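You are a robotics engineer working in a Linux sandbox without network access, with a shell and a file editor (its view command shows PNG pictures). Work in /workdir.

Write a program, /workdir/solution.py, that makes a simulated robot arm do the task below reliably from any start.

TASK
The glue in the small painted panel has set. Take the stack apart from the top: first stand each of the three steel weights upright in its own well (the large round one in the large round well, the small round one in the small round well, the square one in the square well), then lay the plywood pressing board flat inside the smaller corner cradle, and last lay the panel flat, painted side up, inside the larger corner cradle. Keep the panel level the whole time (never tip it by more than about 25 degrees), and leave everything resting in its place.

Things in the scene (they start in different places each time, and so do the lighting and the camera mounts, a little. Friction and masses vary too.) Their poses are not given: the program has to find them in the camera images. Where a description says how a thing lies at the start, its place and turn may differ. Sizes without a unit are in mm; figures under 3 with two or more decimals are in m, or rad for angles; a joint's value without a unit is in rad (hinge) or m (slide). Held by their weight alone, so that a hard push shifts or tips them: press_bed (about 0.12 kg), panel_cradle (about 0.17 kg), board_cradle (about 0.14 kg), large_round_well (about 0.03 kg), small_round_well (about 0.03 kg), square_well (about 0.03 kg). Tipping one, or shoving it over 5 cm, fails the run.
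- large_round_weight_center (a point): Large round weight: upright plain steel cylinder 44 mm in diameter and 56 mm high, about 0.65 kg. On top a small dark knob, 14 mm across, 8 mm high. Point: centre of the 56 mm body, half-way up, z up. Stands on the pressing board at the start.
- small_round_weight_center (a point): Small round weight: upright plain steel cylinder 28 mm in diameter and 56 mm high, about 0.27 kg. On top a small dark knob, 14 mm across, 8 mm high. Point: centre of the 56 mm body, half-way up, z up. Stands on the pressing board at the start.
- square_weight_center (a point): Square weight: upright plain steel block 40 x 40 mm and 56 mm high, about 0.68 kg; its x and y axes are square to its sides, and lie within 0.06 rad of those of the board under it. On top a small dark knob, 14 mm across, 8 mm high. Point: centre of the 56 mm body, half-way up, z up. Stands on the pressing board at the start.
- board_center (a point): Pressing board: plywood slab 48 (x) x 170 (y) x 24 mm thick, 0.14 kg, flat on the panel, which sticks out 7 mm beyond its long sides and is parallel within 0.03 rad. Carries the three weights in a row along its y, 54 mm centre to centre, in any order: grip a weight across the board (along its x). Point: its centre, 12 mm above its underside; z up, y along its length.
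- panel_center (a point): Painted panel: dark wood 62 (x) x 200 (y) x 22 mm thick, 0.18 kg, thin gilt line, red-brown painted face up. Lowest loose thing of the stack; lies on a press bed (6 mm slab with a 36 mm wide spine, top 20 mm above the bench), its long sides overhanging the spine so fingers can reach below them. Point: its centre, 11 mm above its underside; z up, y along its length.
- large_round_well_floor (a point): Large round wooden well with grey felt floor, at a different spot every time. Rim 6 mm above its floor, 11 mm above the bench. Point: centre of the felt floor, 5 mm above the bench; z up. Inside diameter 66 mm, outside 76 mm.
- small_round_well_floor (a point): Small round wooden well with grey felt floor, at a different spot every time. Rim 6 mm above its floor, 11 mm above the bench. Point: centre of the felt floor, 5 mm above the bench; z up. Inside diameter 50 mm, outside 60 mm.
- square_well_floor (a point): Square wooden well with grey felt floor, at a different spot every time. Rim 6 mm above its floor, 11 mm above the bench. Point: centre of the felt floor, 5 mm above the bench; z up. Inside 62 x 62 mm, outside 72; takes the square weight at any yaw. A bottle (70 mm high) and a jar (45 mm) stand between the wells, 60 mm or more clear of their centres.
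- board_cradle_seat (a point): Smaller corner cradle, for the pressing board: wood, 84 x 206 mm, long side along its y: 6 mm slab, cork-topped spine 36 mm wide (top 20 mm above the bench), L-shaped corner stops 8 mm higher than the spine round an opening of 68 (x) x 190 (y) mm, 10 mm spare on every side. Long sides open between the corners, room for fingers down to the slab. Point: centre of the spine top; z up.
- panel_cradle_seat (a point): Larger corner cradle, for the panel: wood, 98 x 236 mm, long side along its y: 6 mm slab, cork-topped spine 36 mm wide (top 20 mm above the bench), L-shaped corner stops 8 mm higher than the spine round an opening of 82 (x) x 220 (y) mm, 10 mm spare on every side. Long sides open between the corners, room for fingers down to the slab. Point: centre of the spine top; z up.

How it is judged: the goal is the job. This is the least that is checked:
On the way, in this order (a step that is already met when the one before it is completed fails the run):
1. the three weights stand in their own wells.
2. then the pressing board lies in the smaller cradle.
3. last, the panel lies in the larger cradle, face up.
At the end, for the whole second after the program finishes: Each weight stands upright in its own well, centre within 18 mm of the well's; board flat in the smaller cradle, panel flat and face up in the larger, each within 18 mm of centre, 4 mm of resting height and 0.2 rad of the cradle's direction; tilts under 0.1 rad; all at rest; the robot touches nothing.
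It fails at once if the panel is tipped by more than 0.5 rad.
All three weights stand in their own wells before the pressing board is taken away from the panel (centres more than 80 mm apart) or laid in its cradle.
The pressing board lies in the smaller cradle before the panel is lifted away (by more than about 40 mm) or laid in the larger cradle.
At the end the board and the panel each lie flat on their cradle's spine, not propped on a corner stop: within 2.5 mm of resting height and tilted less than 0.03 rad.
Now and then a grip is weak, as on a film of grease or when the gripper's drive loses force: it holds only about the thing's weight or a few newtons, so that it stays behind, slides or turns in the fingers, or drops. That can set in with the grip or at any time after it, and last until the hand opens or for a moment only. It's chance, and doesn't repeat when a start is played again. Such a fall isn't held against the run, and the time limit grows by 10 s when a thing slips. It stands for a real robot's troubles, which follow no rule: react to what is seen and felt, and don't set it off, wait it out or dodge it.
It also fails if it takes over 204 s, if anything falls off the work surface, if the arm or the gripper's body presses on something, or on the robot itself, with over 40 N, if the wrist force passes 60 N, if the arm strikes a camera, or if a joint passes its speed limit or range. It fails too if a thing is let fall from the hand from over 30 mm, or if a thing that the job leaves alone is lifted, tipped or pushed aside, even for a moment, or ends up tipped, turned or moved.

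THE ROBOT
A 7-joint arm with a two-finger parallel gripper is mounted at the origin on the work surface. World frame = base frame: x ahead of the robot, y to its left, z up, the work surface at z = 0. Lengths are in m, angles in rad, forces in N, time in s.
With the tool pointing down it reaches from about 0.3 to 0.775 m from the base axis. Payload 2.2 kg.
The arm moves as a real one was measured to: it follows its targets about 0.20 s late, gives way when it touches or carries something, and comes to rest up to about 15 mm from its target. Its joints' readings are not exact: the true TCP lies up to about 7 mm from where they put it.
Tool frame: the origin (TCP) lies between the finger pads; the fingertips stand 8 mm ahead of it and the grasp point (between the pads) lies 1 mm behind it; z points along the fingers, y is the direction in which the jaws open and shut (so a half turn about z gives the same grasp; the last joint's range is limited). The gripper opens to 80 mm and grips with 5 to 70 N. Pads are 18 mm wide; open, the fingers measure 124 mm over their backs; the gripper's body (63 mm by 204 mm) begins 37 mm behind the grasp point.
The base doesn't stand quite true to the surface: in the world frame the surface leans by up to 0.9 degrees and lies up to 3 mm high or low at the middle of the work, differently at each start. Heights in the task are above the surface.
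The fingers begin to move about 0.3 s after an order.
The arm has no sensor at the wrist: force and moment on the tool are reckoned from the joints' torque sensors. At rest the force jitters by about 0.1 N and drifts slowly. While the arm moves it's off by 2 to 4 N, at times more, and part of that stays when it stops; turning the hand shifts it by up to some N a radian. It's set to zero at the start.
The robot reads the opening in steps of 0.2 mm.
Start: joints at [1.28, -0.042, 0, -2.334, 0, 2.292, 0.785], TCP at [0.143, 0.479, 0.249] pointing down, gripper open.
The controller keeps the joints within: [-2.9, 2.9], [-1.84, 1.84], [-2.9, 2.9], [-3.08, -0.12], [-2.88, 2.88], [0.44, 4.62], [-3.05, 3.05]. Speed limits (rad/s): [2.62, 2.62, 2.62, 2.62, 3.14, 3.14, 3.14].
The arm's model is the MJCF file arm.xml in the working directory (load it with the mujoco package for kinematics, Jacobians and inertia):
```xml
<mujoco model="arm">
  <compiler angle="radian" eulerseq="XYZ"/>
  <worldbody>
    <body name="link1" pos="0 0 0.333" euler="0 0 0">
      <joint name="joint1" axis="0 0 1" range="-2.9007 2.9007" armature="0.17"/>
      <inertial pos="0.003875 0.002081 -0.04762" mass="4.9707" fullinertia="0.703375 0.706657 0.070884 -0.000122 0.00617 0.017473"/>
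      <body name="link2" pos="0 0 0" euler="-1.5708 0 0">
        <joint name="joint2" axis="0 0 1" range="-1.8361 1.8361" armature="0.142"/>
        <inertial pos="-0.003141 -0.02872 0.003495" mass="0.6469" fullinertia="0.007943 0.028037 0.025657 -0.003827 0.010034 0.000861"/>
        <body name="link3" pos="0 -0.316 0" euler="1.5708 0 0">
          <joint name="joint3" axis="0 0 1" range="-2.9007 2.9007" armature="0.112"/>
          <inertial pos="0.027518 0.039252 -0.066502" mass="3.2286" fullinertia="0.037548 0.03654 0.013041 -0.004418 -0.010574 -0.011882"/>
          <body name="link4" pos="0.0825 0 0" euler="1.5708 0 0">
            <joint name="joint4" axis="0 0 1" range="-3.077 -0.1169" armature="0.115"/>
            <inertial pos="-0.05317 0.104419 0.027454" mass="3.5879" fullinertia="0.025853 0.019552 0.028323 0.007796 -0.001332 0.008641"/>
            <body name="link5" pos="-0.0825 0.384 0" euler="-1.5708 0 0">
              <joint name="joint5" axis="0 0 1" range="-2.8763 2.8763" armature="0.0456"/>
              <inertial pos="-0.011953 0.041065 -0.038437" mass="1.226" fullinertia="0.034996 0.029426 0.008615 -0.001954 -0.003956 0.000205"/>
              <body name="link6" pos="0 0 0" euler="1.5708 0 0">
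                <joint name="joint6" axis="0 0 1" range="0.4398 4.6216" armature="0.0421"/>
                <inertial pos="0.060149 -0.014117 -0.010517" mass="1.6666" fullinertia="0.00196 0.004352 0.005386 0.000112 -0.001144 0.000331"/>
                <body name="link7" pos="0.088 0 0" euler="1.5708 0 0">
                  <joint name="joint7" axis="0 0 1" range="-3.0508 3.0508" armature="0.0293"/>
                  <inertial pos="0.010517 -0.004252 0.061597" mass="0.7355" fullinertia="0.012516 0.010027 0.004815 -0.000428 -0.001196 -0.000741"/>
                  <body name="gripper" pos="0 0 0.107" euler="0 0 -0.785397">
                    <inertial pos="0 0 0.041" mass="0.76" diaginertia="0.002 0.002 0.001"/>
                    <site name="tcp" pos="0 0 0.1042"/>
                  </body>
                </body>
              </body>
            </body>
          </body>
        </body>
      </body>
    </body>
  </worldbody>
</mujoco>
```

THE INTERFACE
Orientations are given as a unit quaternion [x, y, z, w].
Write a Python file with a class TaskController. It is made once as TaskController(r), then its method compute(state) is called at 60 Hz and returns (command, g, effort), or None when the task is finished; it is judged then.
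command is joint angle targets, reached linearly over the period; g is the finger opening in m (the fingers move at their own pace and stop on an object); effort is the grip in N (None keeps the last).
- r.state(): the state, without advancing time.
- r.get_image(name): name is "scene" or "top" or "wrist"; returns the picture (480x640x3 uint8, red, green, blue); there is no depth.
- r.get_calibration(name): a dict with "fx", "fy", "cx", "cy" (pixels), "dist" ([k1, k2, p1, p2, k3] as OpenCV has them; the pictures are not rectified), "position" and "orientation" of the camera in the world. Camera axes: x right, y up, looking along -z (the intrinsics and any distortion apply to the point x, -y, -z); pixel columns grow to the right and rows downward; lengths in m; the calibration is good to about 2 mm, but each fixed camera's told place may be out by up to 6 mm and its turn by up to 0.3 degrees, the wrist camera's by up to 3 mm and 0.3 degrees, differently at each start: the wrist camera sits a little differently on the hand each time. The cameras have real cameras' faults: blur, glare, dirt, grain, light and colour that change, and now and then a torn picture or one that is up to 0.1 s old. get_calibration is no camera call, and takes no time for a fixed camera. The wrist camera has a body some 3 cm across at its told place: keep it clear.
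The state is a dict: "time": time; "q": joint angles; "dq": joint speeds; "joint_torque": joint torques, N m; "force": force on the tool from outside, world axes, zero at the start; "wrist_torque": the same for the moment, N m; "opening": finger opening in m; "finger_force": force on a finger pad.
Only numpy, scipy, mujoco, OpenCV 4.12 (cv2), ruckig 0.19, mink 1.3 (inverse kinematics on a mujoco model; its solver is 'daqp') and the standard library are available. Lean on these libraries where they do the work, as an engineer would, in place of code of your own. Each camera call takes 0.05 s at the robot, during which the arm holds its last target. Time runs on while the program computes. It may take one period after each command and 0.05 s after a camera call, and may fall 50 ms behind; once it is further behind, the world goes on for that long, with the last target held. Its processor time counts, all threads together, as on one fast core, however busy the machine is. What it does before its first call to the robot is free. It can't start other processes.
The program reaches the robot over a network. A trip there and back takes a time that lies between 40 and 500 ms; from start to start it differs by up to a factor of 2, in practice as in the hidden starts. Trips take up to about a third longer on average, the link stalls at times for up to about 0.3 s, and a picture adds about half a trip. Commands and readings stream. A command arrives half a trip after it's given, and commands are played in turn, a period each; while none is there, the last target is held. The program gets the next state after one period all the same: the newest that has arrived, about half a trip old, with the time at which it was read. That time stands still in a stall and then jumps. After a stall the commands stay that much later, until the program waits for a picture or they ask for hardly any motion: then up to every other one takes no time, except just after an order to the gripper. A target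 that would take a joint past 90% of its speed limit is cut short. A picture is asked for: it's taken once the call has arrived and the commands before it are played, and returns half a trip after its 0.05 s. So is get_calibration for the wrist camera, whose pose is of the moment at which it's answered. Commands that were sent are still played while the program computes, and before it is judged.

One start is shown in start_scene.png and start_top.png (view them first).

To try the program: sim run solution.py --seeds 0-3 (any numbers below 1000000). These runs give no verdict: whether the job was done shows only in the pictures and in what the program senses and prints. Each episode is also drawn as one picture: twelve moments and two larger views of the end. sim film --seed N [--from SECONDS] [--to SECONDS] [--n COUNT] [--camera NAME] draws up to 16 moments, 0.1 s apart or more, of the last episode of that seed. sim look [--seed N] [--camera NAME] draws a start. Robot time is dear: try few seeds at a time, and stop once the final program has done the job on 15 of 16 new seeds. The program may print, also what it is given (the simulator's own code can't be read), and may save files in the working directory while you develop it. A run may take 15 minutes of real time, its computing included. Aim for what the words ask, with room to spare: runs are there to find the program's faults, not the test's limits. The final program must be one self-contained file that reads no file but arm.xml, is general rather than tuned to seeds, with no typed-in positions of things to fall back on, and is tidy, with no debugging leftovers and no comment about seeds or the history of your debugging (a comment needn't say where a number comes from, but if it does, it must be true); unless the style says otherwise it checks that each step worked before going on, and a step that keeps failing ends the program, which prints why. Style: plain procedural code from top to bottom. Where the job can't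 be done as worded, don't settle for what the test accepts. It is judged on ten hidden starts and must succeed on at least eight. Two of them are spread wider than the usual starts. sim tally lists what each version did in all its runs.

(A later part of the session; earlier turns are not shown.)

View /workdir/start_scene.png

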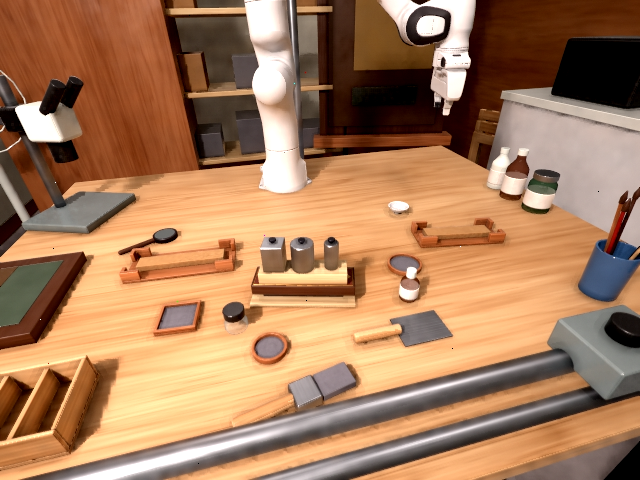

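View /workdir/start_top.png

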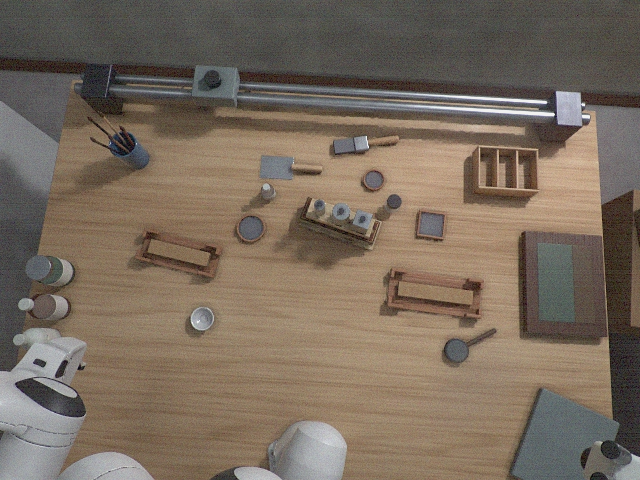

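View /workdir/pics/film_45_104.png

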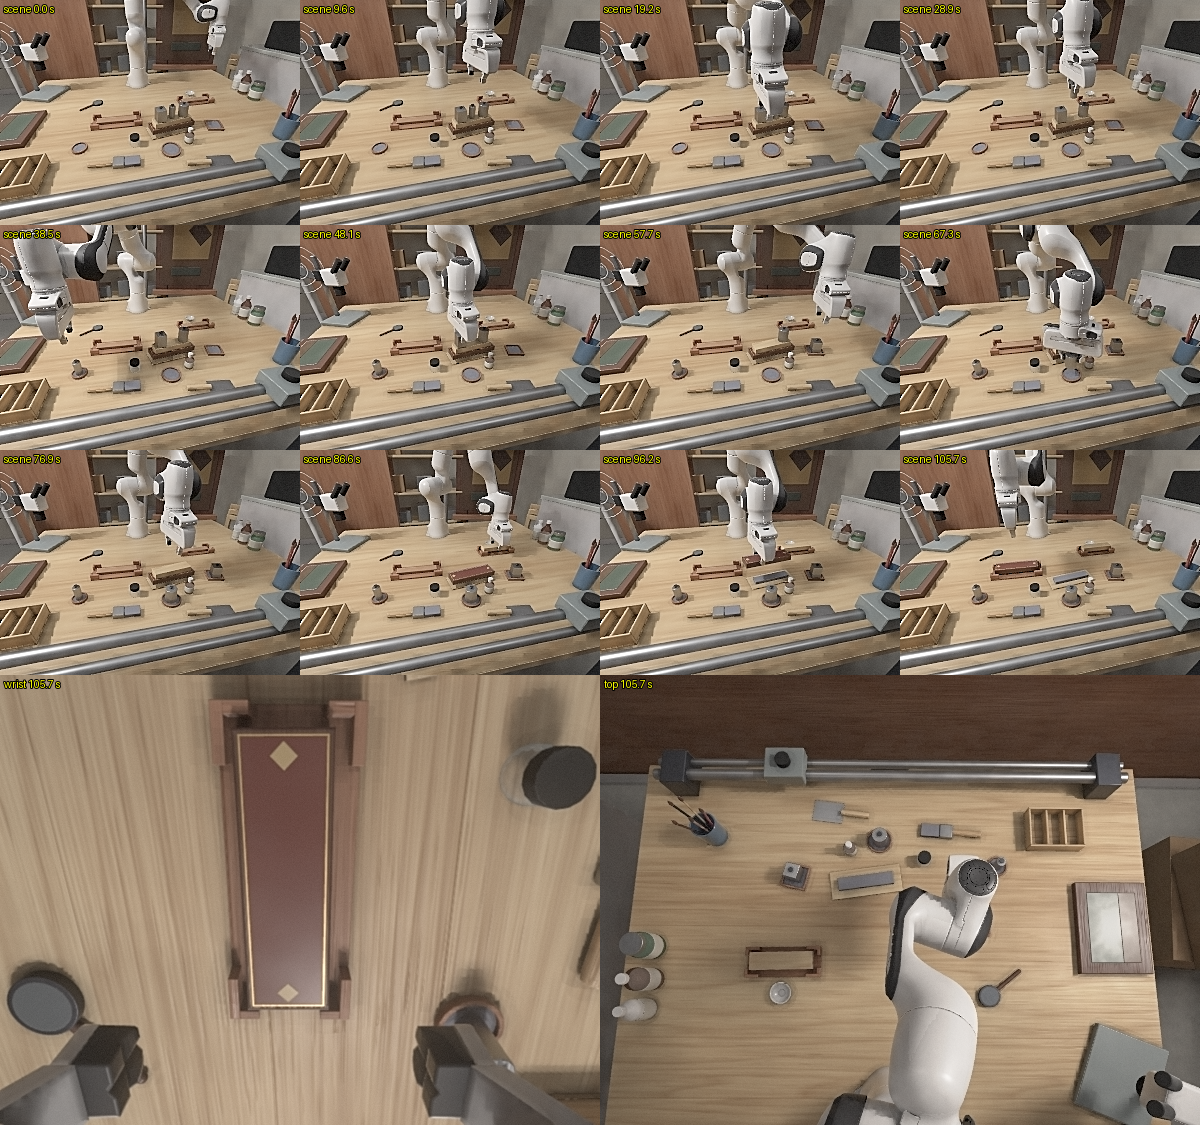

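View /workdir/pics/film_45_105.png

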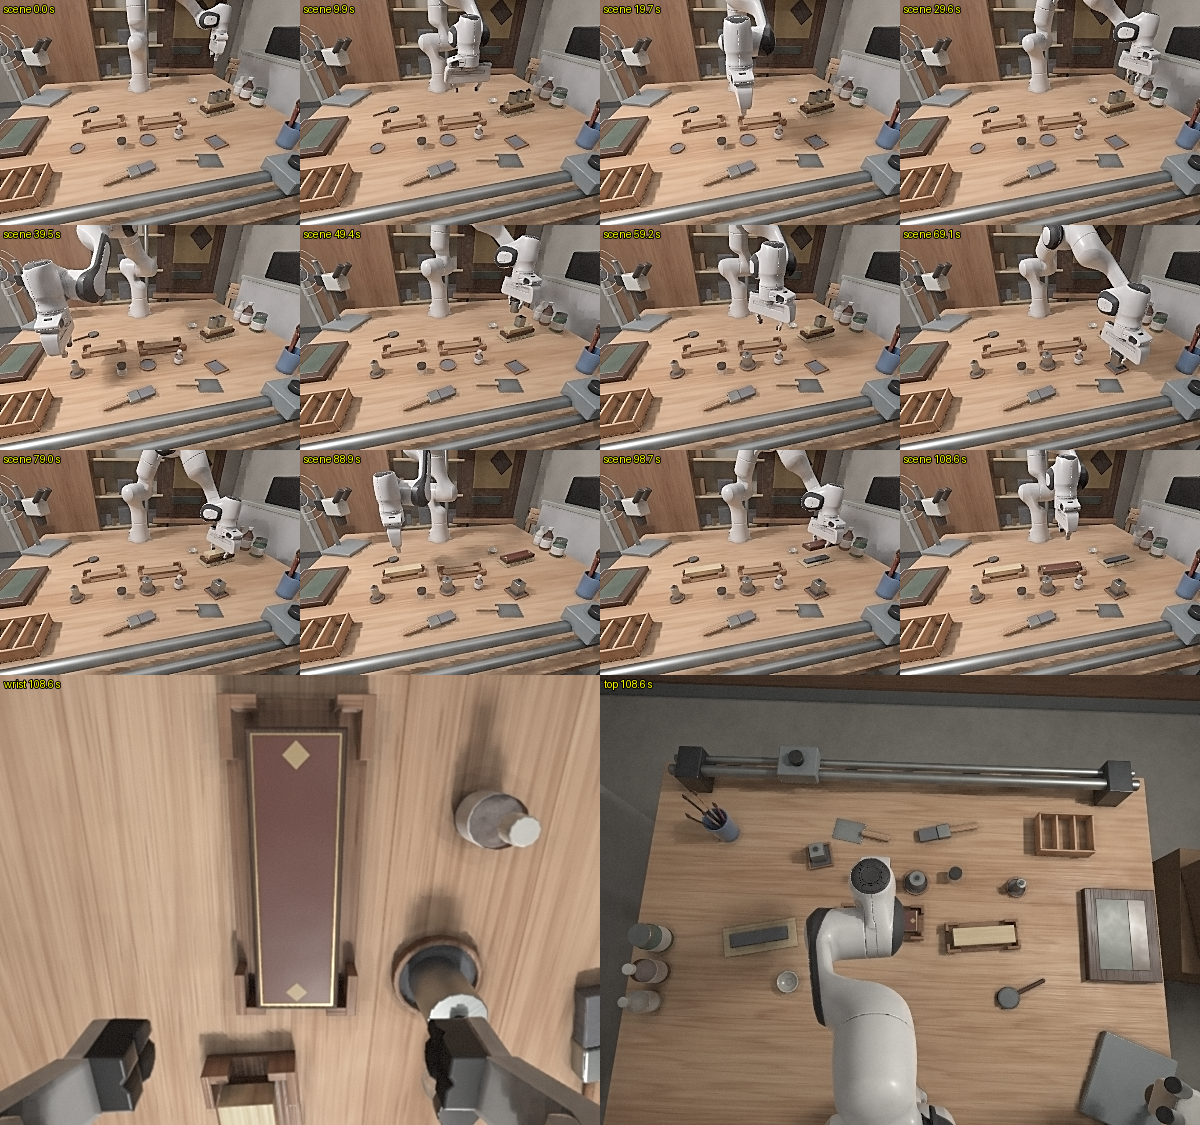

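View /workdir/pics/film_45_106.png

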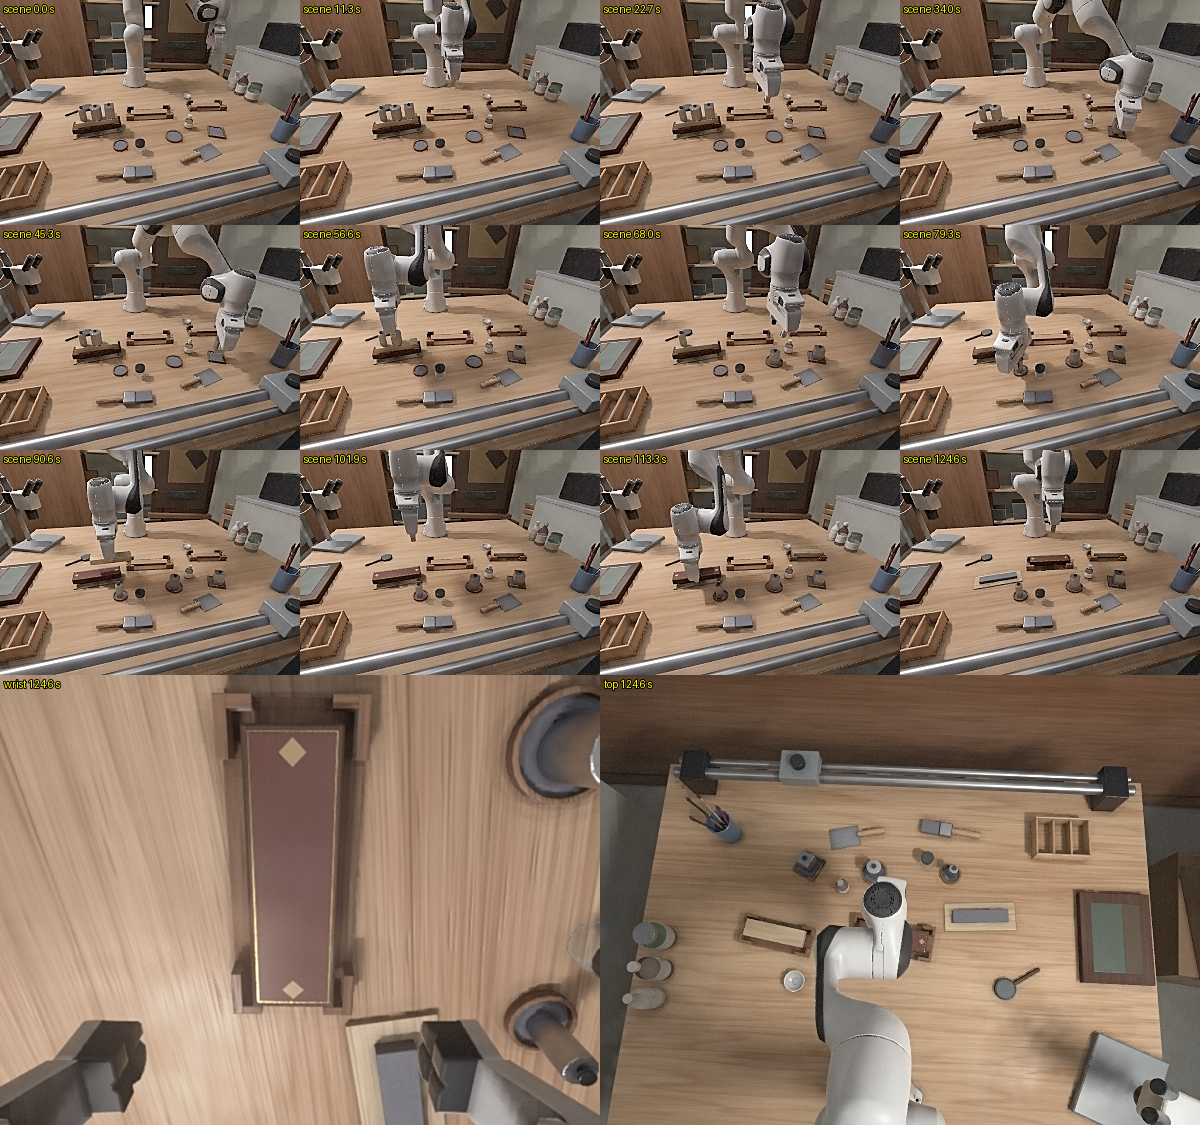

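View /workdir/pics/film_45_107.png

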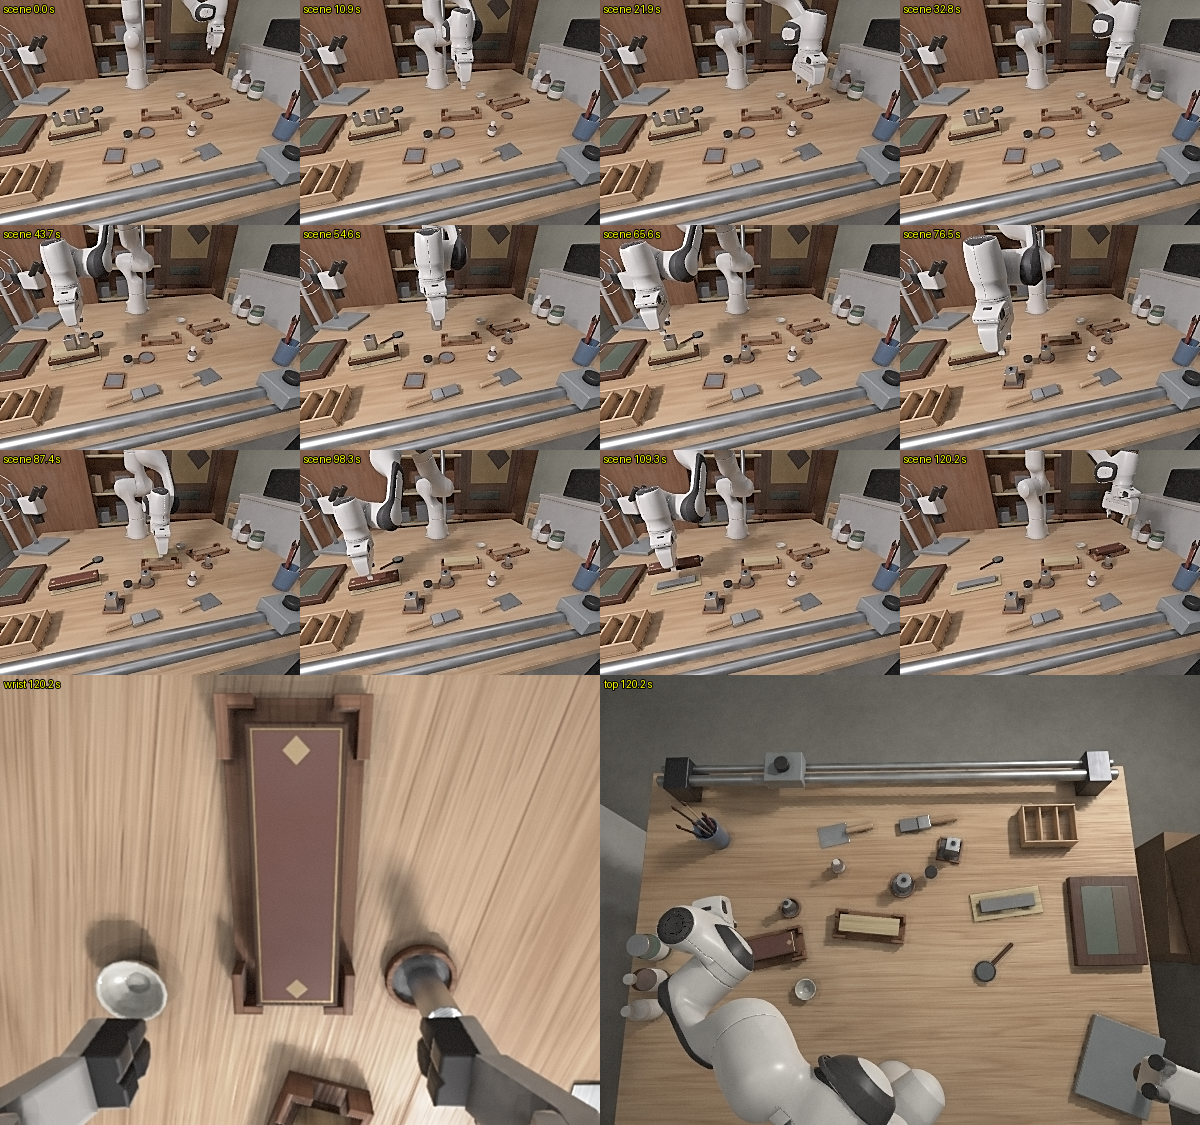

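```bash
cd /workdir && time sim run solution.py --seeds 108-111
```

```text
seed 108: ran (112.21 s, 8.72 s of it while the program computed)
  peaks (forces smoothed over 0.04 s; joint_speed as a share of its limit): {'wrist_N': 10.07, 'joint_speed': 0.57}
  printed:
     42.5 s: the large weight rests in the large well
     60.3 s: the square weight rests in the square well
     77.3 s: the small weight rests in the small well
     93.0 s: the board rests in the board cradle
    110.3 s: the panel rests in the panel cradle
    done
seed 109: ran (109.49 s, 8.18 s of it while the program computed)
  peaks (forces smoothed over 0.04 s; joint_speed as a share of its limit): {'wrist_N': 10.37, 'joint_speed': 0.59}
  printed:
     40.6 s: the large weight rests in the large well
     57.7 s: the small weight rests in the small well
     74.0 s: the square weight rests in the square well
     91.2 s: the board rests in the board cradle
    107.5 s: the panel rests in the panel cradle
    done
seed 110: ran (106.51 s, 7.54 s of it while the program computed)
  peaks (forces smoothed over 0.04 s; joint_speed as a share of its limit): {'wrist_N': 12.57, 'joint_speed': 0.55}
  printed:
     40.9 s: the large weight rests in the large well
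     56.4 s: the square weight rests in the square well
     70.3 s: the small weight rests in the small well
     87.3 s: the board rests in the board cradle
    104.7 s: the panel rests in the panel cradle
    done
seed 111: ran (108.07 s, 7.7 s of it while the program computed)
  peaks (forces smoothed over 0.04 s; joint_speed as a share of its limit): {'wrist_N': 9.18, 'joint_speed': 0.56}
  printed:
     39.9 s: the small weight rests in the small well
     57.4 s: the large weight rests in the large well
     72.5 s: the square weight rests in the square well
     89.6 s: the board rests in the board cradle
    106.1 s: the panel rests in the panel cradle
    done
seed 108 drawn, picture: /workdir/pics/film_49_108.png
seed 109 drawn, picture: /workdir/pics/film_49_109.png
seed 110 drawn, picture: /workdir/pics/film_49_110.png
seed 111 drawn, picture: /workdir/pics/film_49_111.png
4 run

real	3m50.641s
user	0m0.032s
sys	0m0.015s
```

View /workdir/pics/film_49_108.png

View /workdir/pics/film_49_109.png

View /workdir/pics/film_49_110.png

View /workdir/pics/film_49_111.png

```bash
cd /workdir && ls -t pics | head -6; sim tally | tail -20
```

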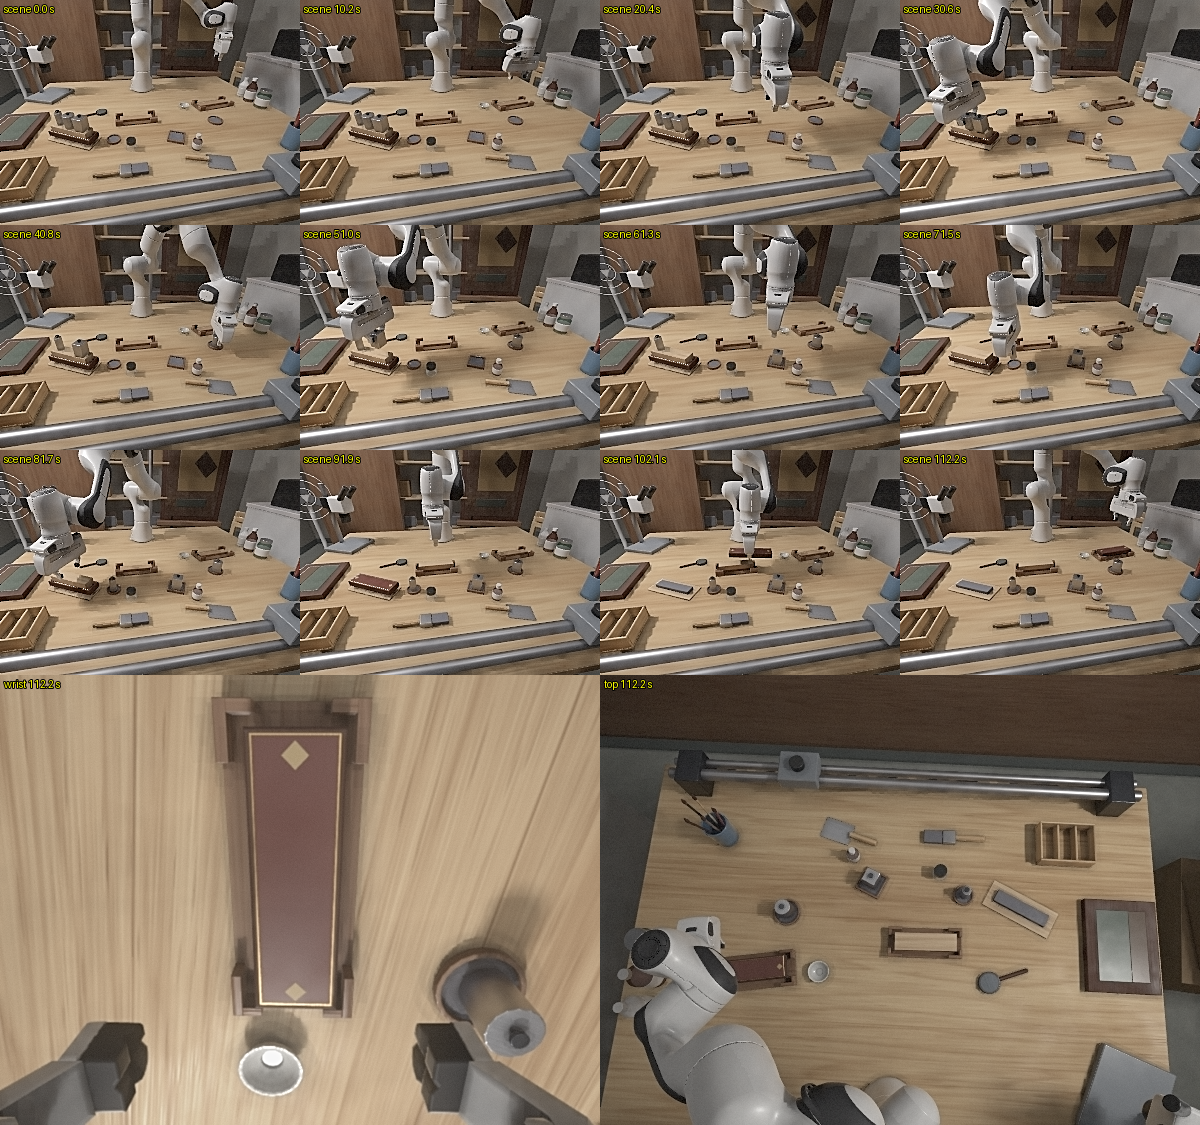

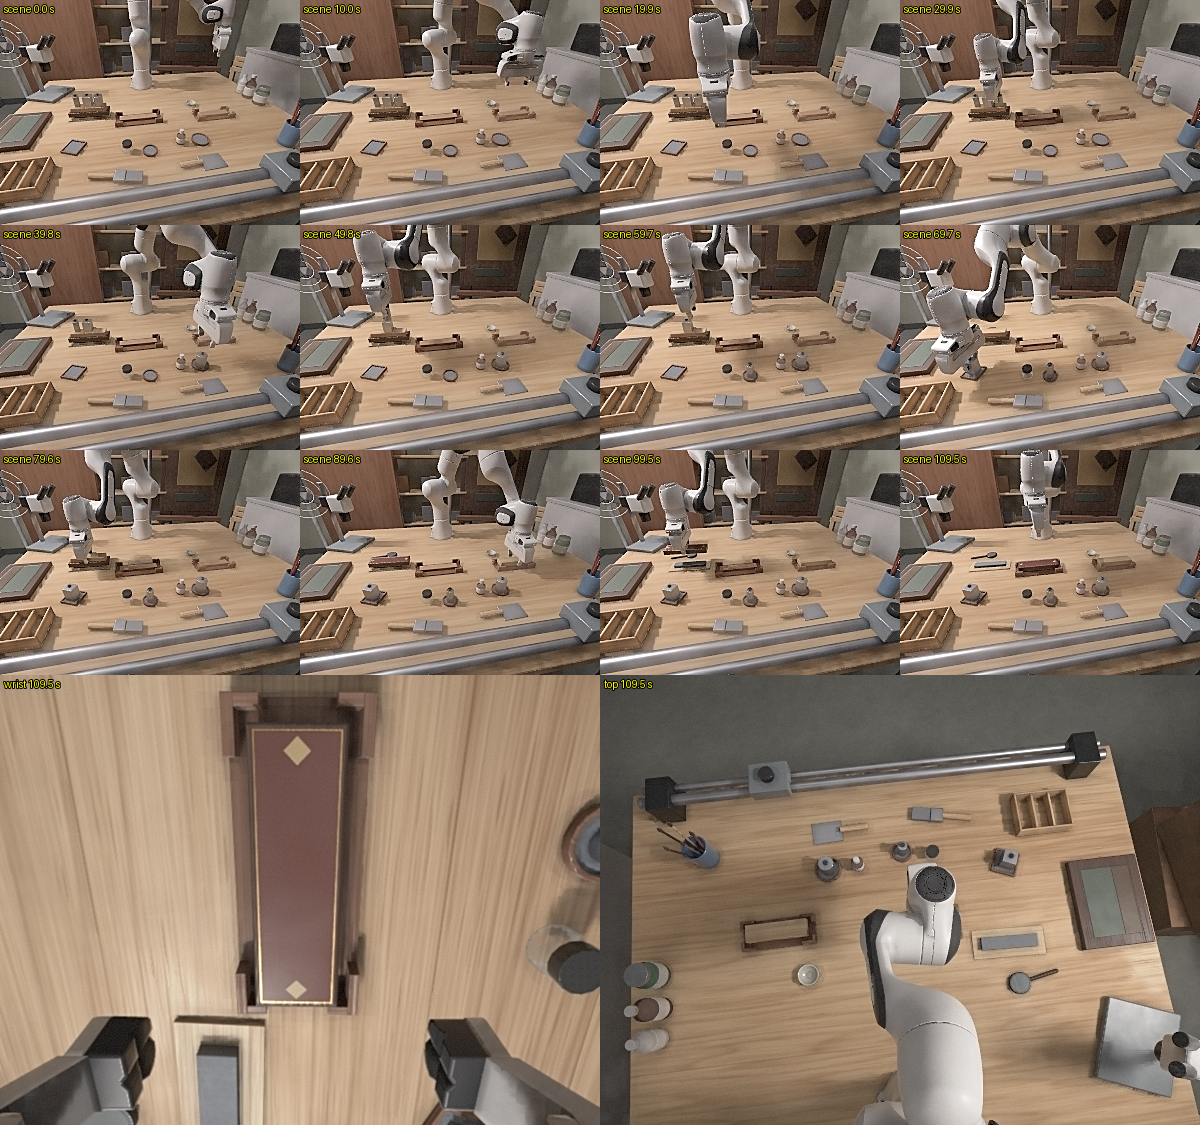

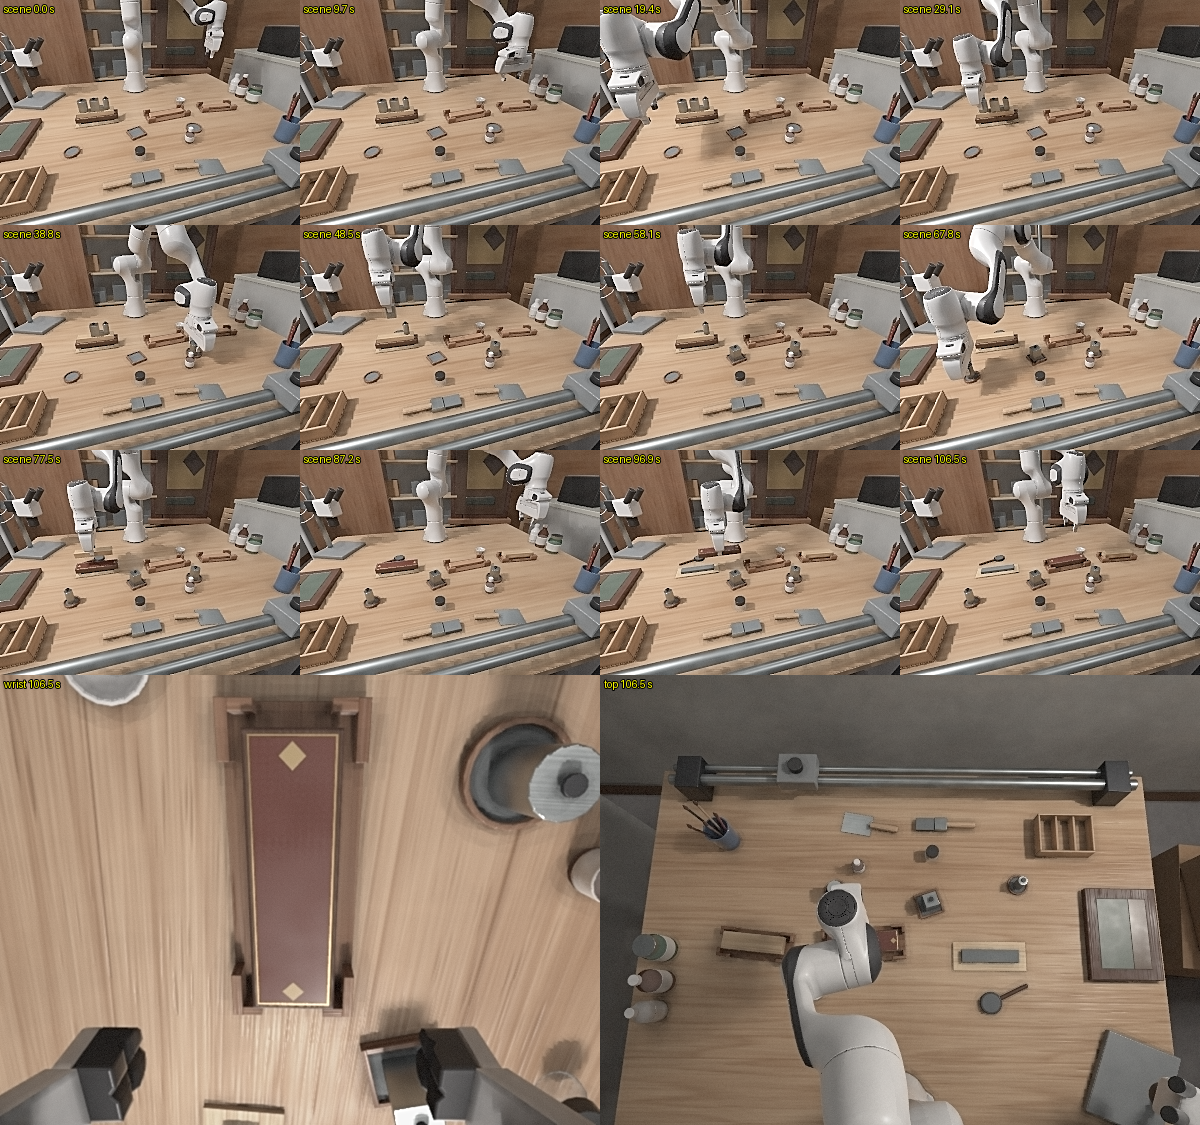

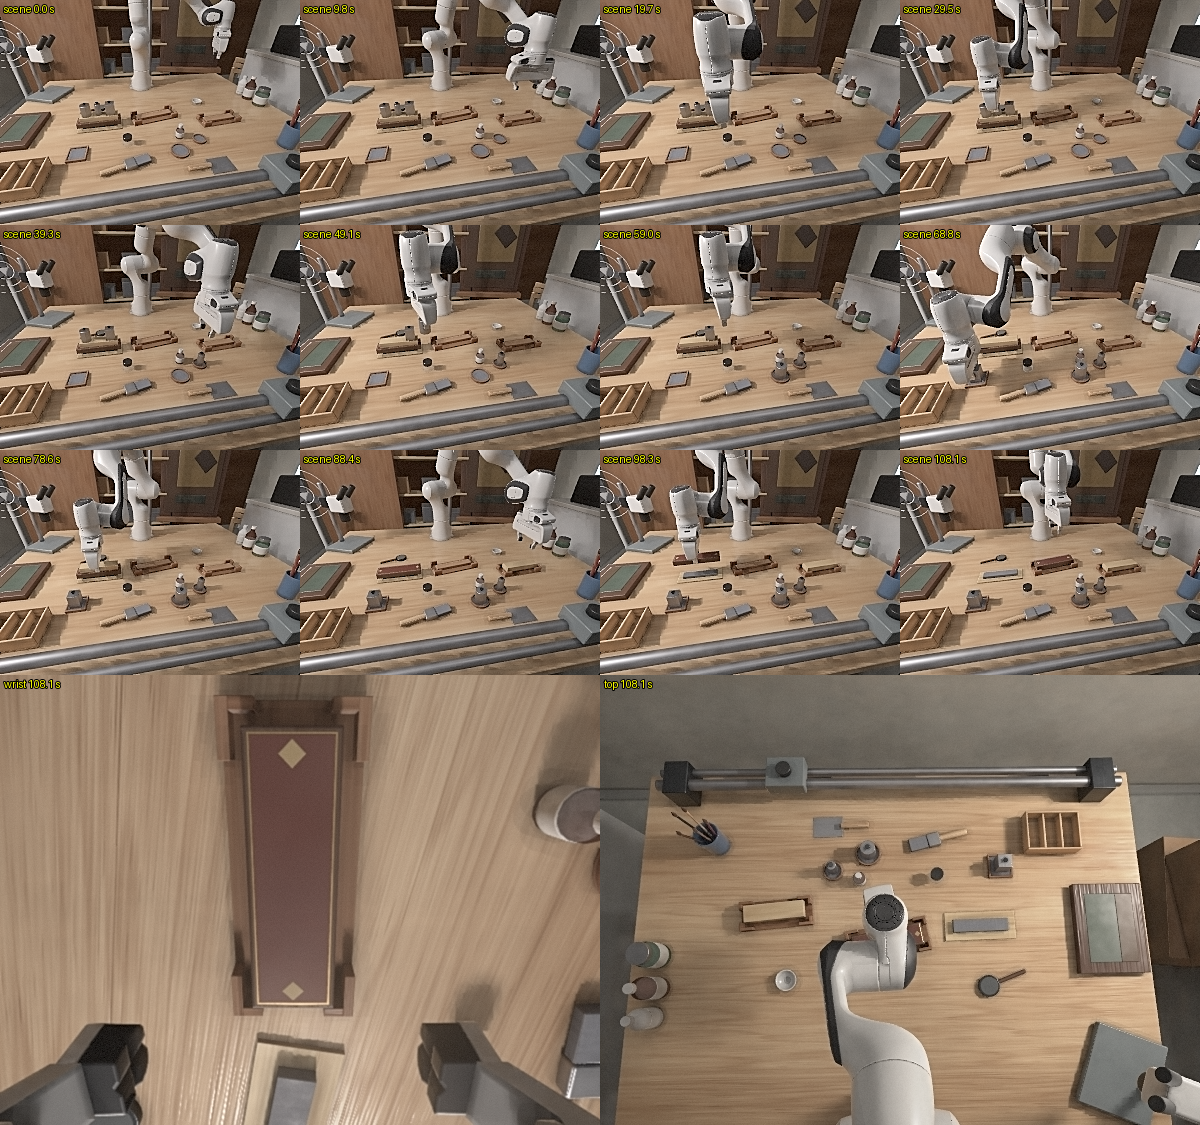

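```text
film_49_111.png
film_49_110.png
film_49_109.png
film_49_108.png
look_8.png
part_1_103.png
versions 1-2: 17 runs
version 3, dev/p2.py: 4 runs, on seeds 0-2,11; peak wrist force 4 N, highest fall 0 mm, largest shift of a thing to be left alone 0 mm
version 4, logged.py: 1 runs, on seeds 2; peak wrist force 15 N, highest fall 0 mm, largest shift of a thing to be left alone 0 mm
version 5, logged.py: 1 runs, on seeds 2; peak wrist force 10 N, highest fall 0 mm, largest shift of a thing to be left alone 0 mm
version 6, logged.py: 6 runs, on seeds 0-1,3-6; peak wrist force 11 N, highest fall 0 mm, largest shift of a thing to be left alone 0 mm
version 7, dropped.py: 1 runs, on seeds 6; peak wrist force 10 N, highest fall 71 mm, largest shift of a thing to be left alone 1 mm
version 8, dropped.py: 1 runs, on seeds 1; peak wrist force 10 N, highest fall 43 mm, largest shift of a thing to be left alone 0 mm
version 9, dev/p3.py: 1 runs, on seeds 1; peak wrist force 0 N, highest fall 0 mm, largest shift of a thing to be left alone 0 mm
version 10, dropped.py: 2 runs, on seeds 3-4; peak wrist force 8 N, highest fall 121 mm, largest shift of a thing to be left alone 0 mm
version 11, dropped.py: 1 runs, on seeds 4; peak wrist force 10 N, highest fall 55 mm, largest shift of a thing to be left alone 0 mm
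version 12, droppedA.py: 1 runs, on seeds 3; peak wrist force 10 N, highest fall 111 mm, largest shift of a thing to be left alone 0 mm
version 13, dropped.py: 1 runs, on seeds 4; peak wrist force 14 N, highest fall 45 mm, largest shift of a thing to be left alone 0 mm
version 14, solution.py as it stands: 12 runs, on seeds 100-111; peak wrist force 14 N, highest fall 0 mm, largest shift of a thing to be left alone 0 mm
```

```bash
cd /workdir && time sim run solution.py --seeds 112-115; sim tally | tail -1
```

```text
seed 112: ran (99.19 s, 6.94 s of it while the program computed)
  peaks (forces smoothed over 0.04 s; joint_speed as a share of its limit): {'wrist_N': 9.81, 'joint_speed': 0.55}
  printed:
     37.4 s: the large weight rests in the large well
     53.5 s: the square weight rests in the square well
     67.7 s: the small weight rests in the small well
     82.0 s: the board rests in the board cradle
     97.4 s: the panel rests in the panel cradle
    done
seed 113: ran (106.37 s, 6.44 s of it while the program computed)
  peaks (forces smoothed over 0.04 s; joint_speed as a share of its limit): {'wrist_N': 10.05, 'joint_speed': 0.58}
  printed:
     39.9 s: the large weight rests in the large well
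     56.9 s: the small weight rests in the small well
     72.0 s: the square weight rests in the square well
     87.6 s: the board rests in the board cradle
    104.5 s: the panel rests in the panel cradle
    done
seed 114: ran (101.46 s, 7.27 s of it while the program computed)
  peaks (forces smoothed over 0.04 s; joint_speed as a share of its limit): {'wrist_N': 9.51, 'joint_speed': 0.56}
  printed:
     39.1 s: the square weight rests in the square well
     54.6 s: the large weight rests in the large well
     68.8 s: the small weight rests in the small well
     84.1 s: the board rests in the board cradle
     99.6 s: the panel rests in the panel cradle
    done
seed 115: ran (110.04 s, 7.2 s of it while the program computed)
  peaks (forces smoothed over 0.04 s; joint_speed as a share of its limit): {'wrist_N': 10.15, 'joint_speed': 0.59}
  printed:
     40.7 s: the large weight rests in the large well
     59.1 s: the square weight rests in the square well
     74.7 s: the small weight rests in the small well
     90.4 s: the board rests in the board cradle
    108.1 s: the panel rests in the panel cradle
    done
seed 112 drawn, picture: /workdir/pics/film_53_112.png
seed 113 drawn, picture: /workdir/pics/film_53_113.png
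seed 114 drawn, picture: /workdir/pics/film_53_114.png
seed 115 drawn, picture: /workdir/pics/film_53_115.png
4 run
version 14, solution.py as it stands: 16 runs, on seeds 100-115; peak wrist force 14 N, highest fall 0 mm, largest shift of a thing to be left alone 0 mm

real	3m22.740s
user	0m0.060s
sys	0m0.017s
```

View /workdir/pics/film_53_112.png

View /workdir/pics/film_53_113.png

View /workdir/pics/film_53_114.png

View /workdir/pics/film_53_115.png

```bash
cd /workdir && wc -l solution.py; grep -n -i "seed\|debug\|open(\|pickle\|TODO" solution.py; grep -n "^import\|^from\|from_xml" solution.py
```

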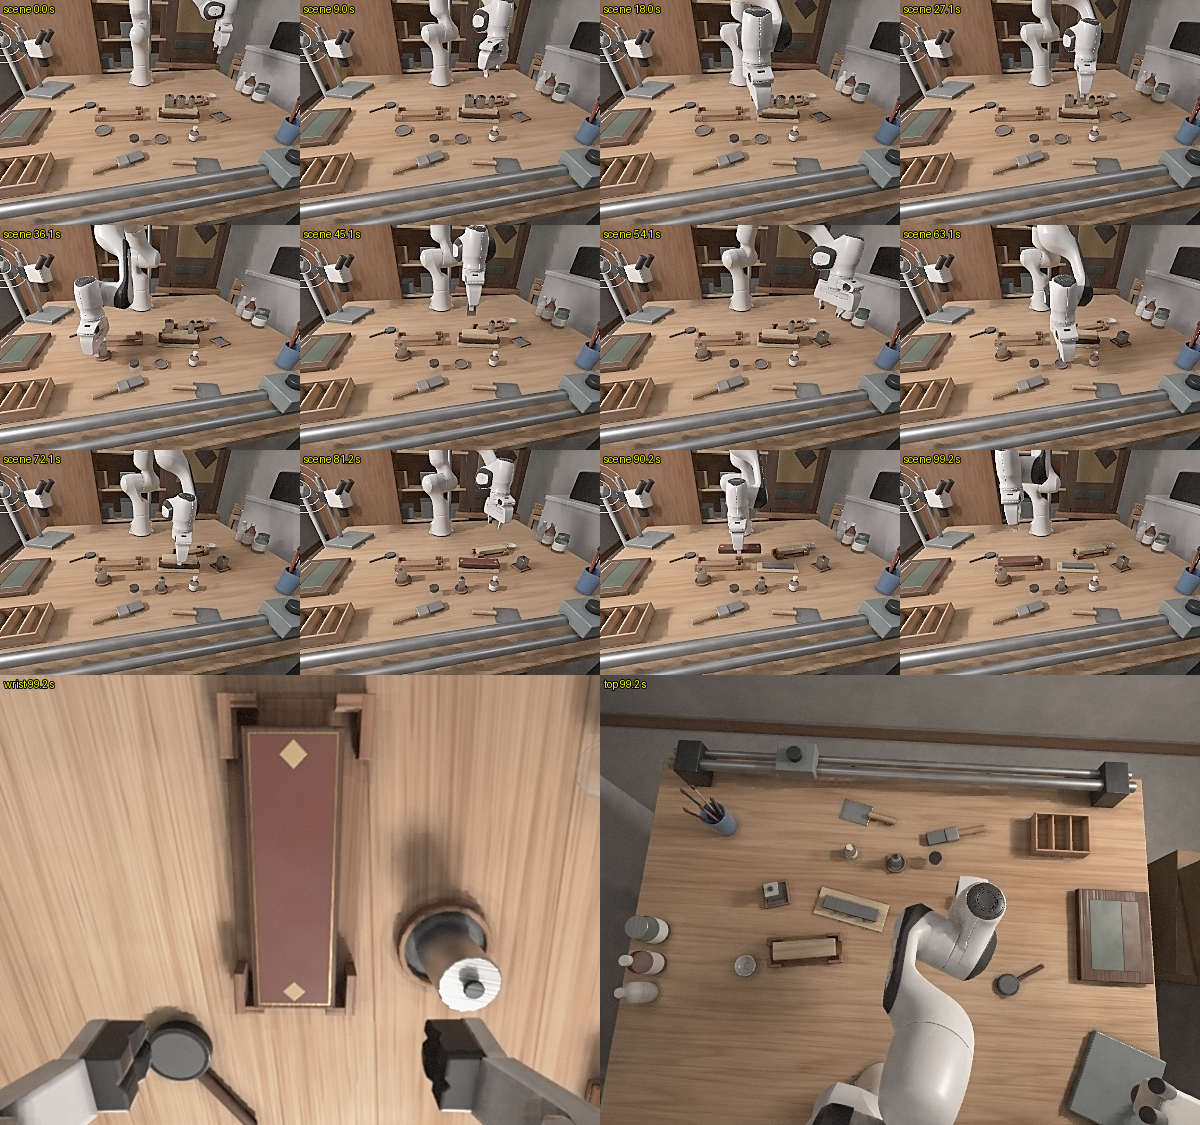

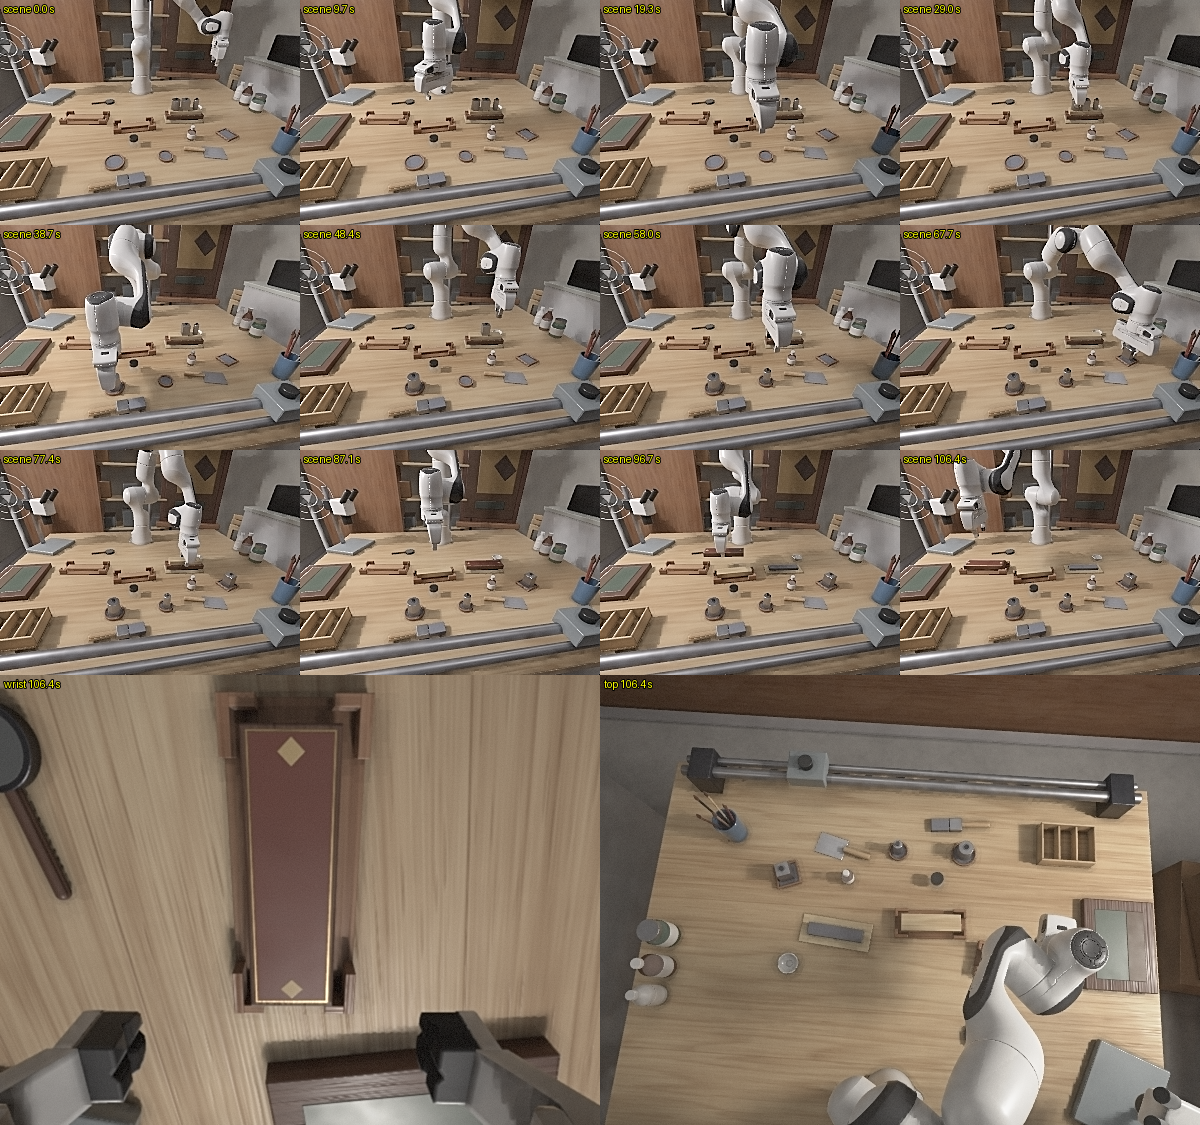

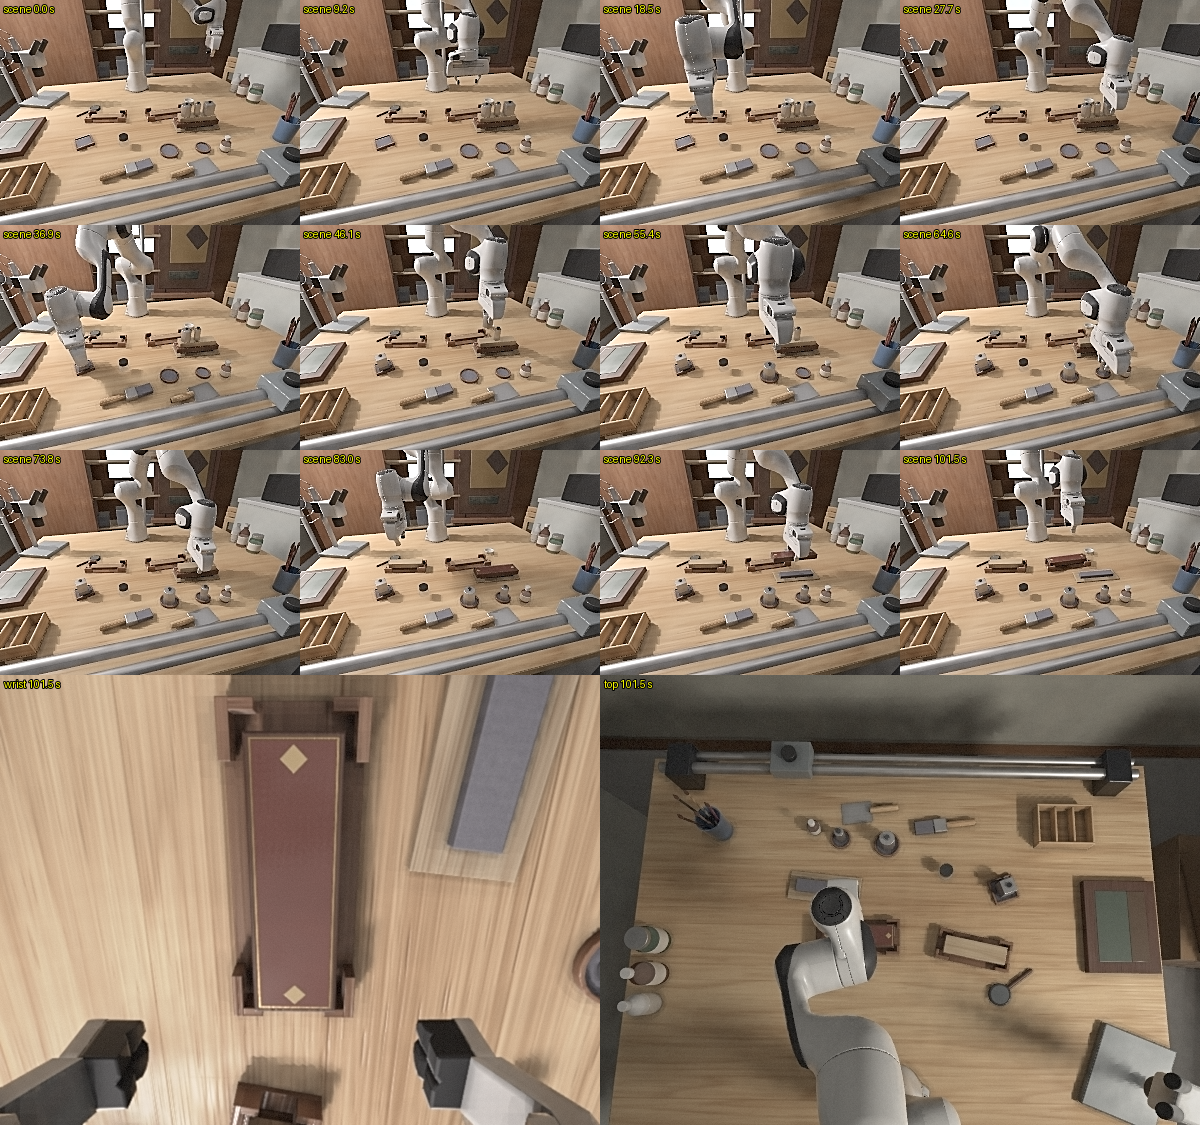

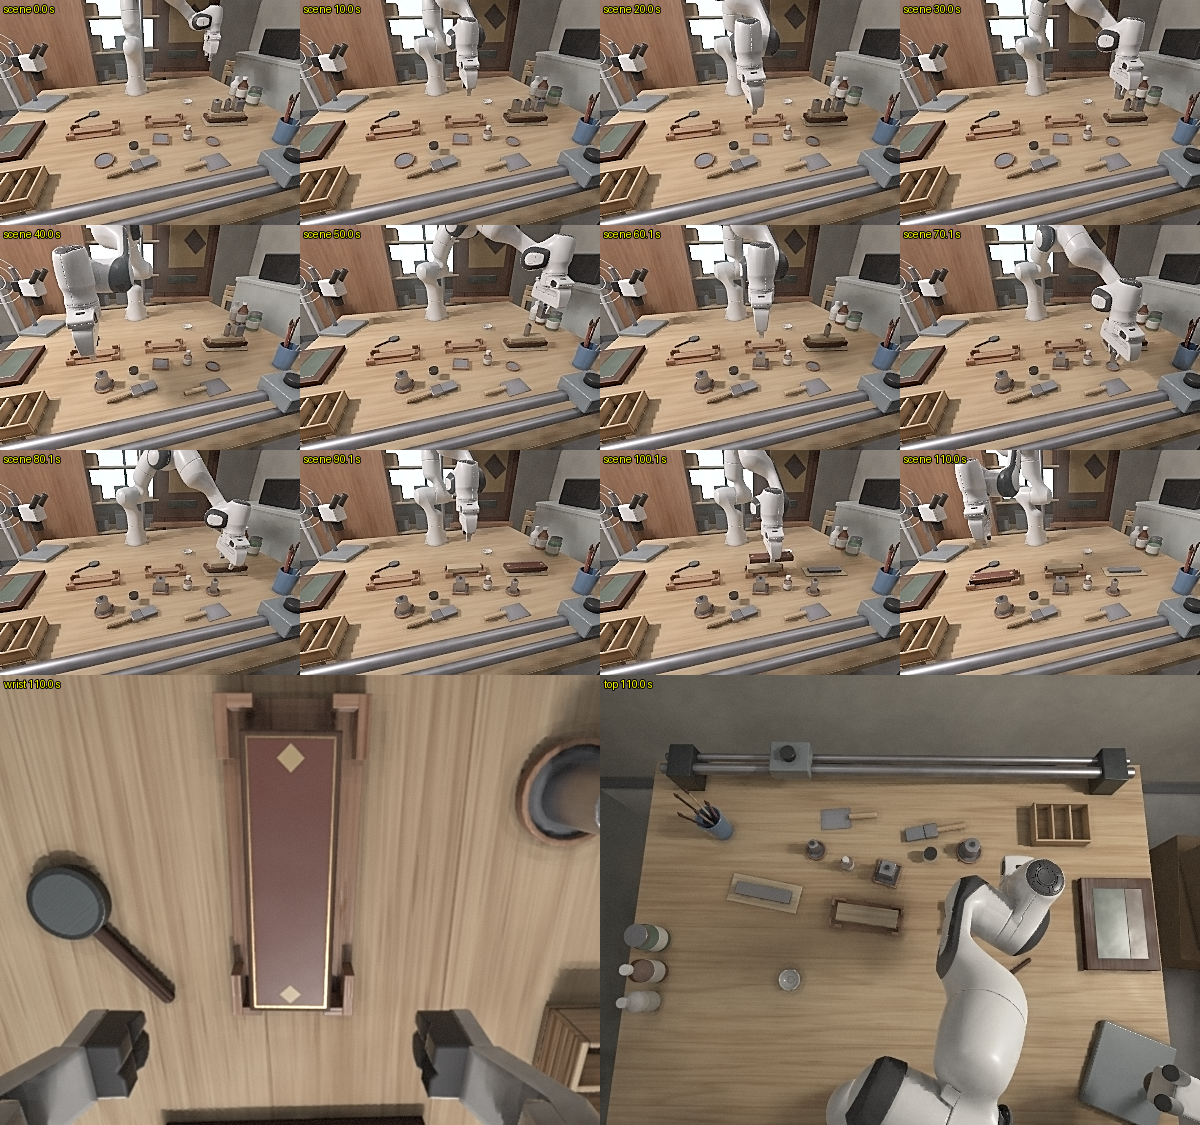

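```text
1231 solution.py
9:import functools
10:import itertools
11:from collections import namedtuple
12:from types import SimpleNamespace
14:import cv2
15:import mink
16:import mujoco
17:import numpy as np
18:import ruckig
19:from scipy.spatial.transform import Rotation
515:    model = mujoco.MjModel.from_xml_path("arm.xml")
```

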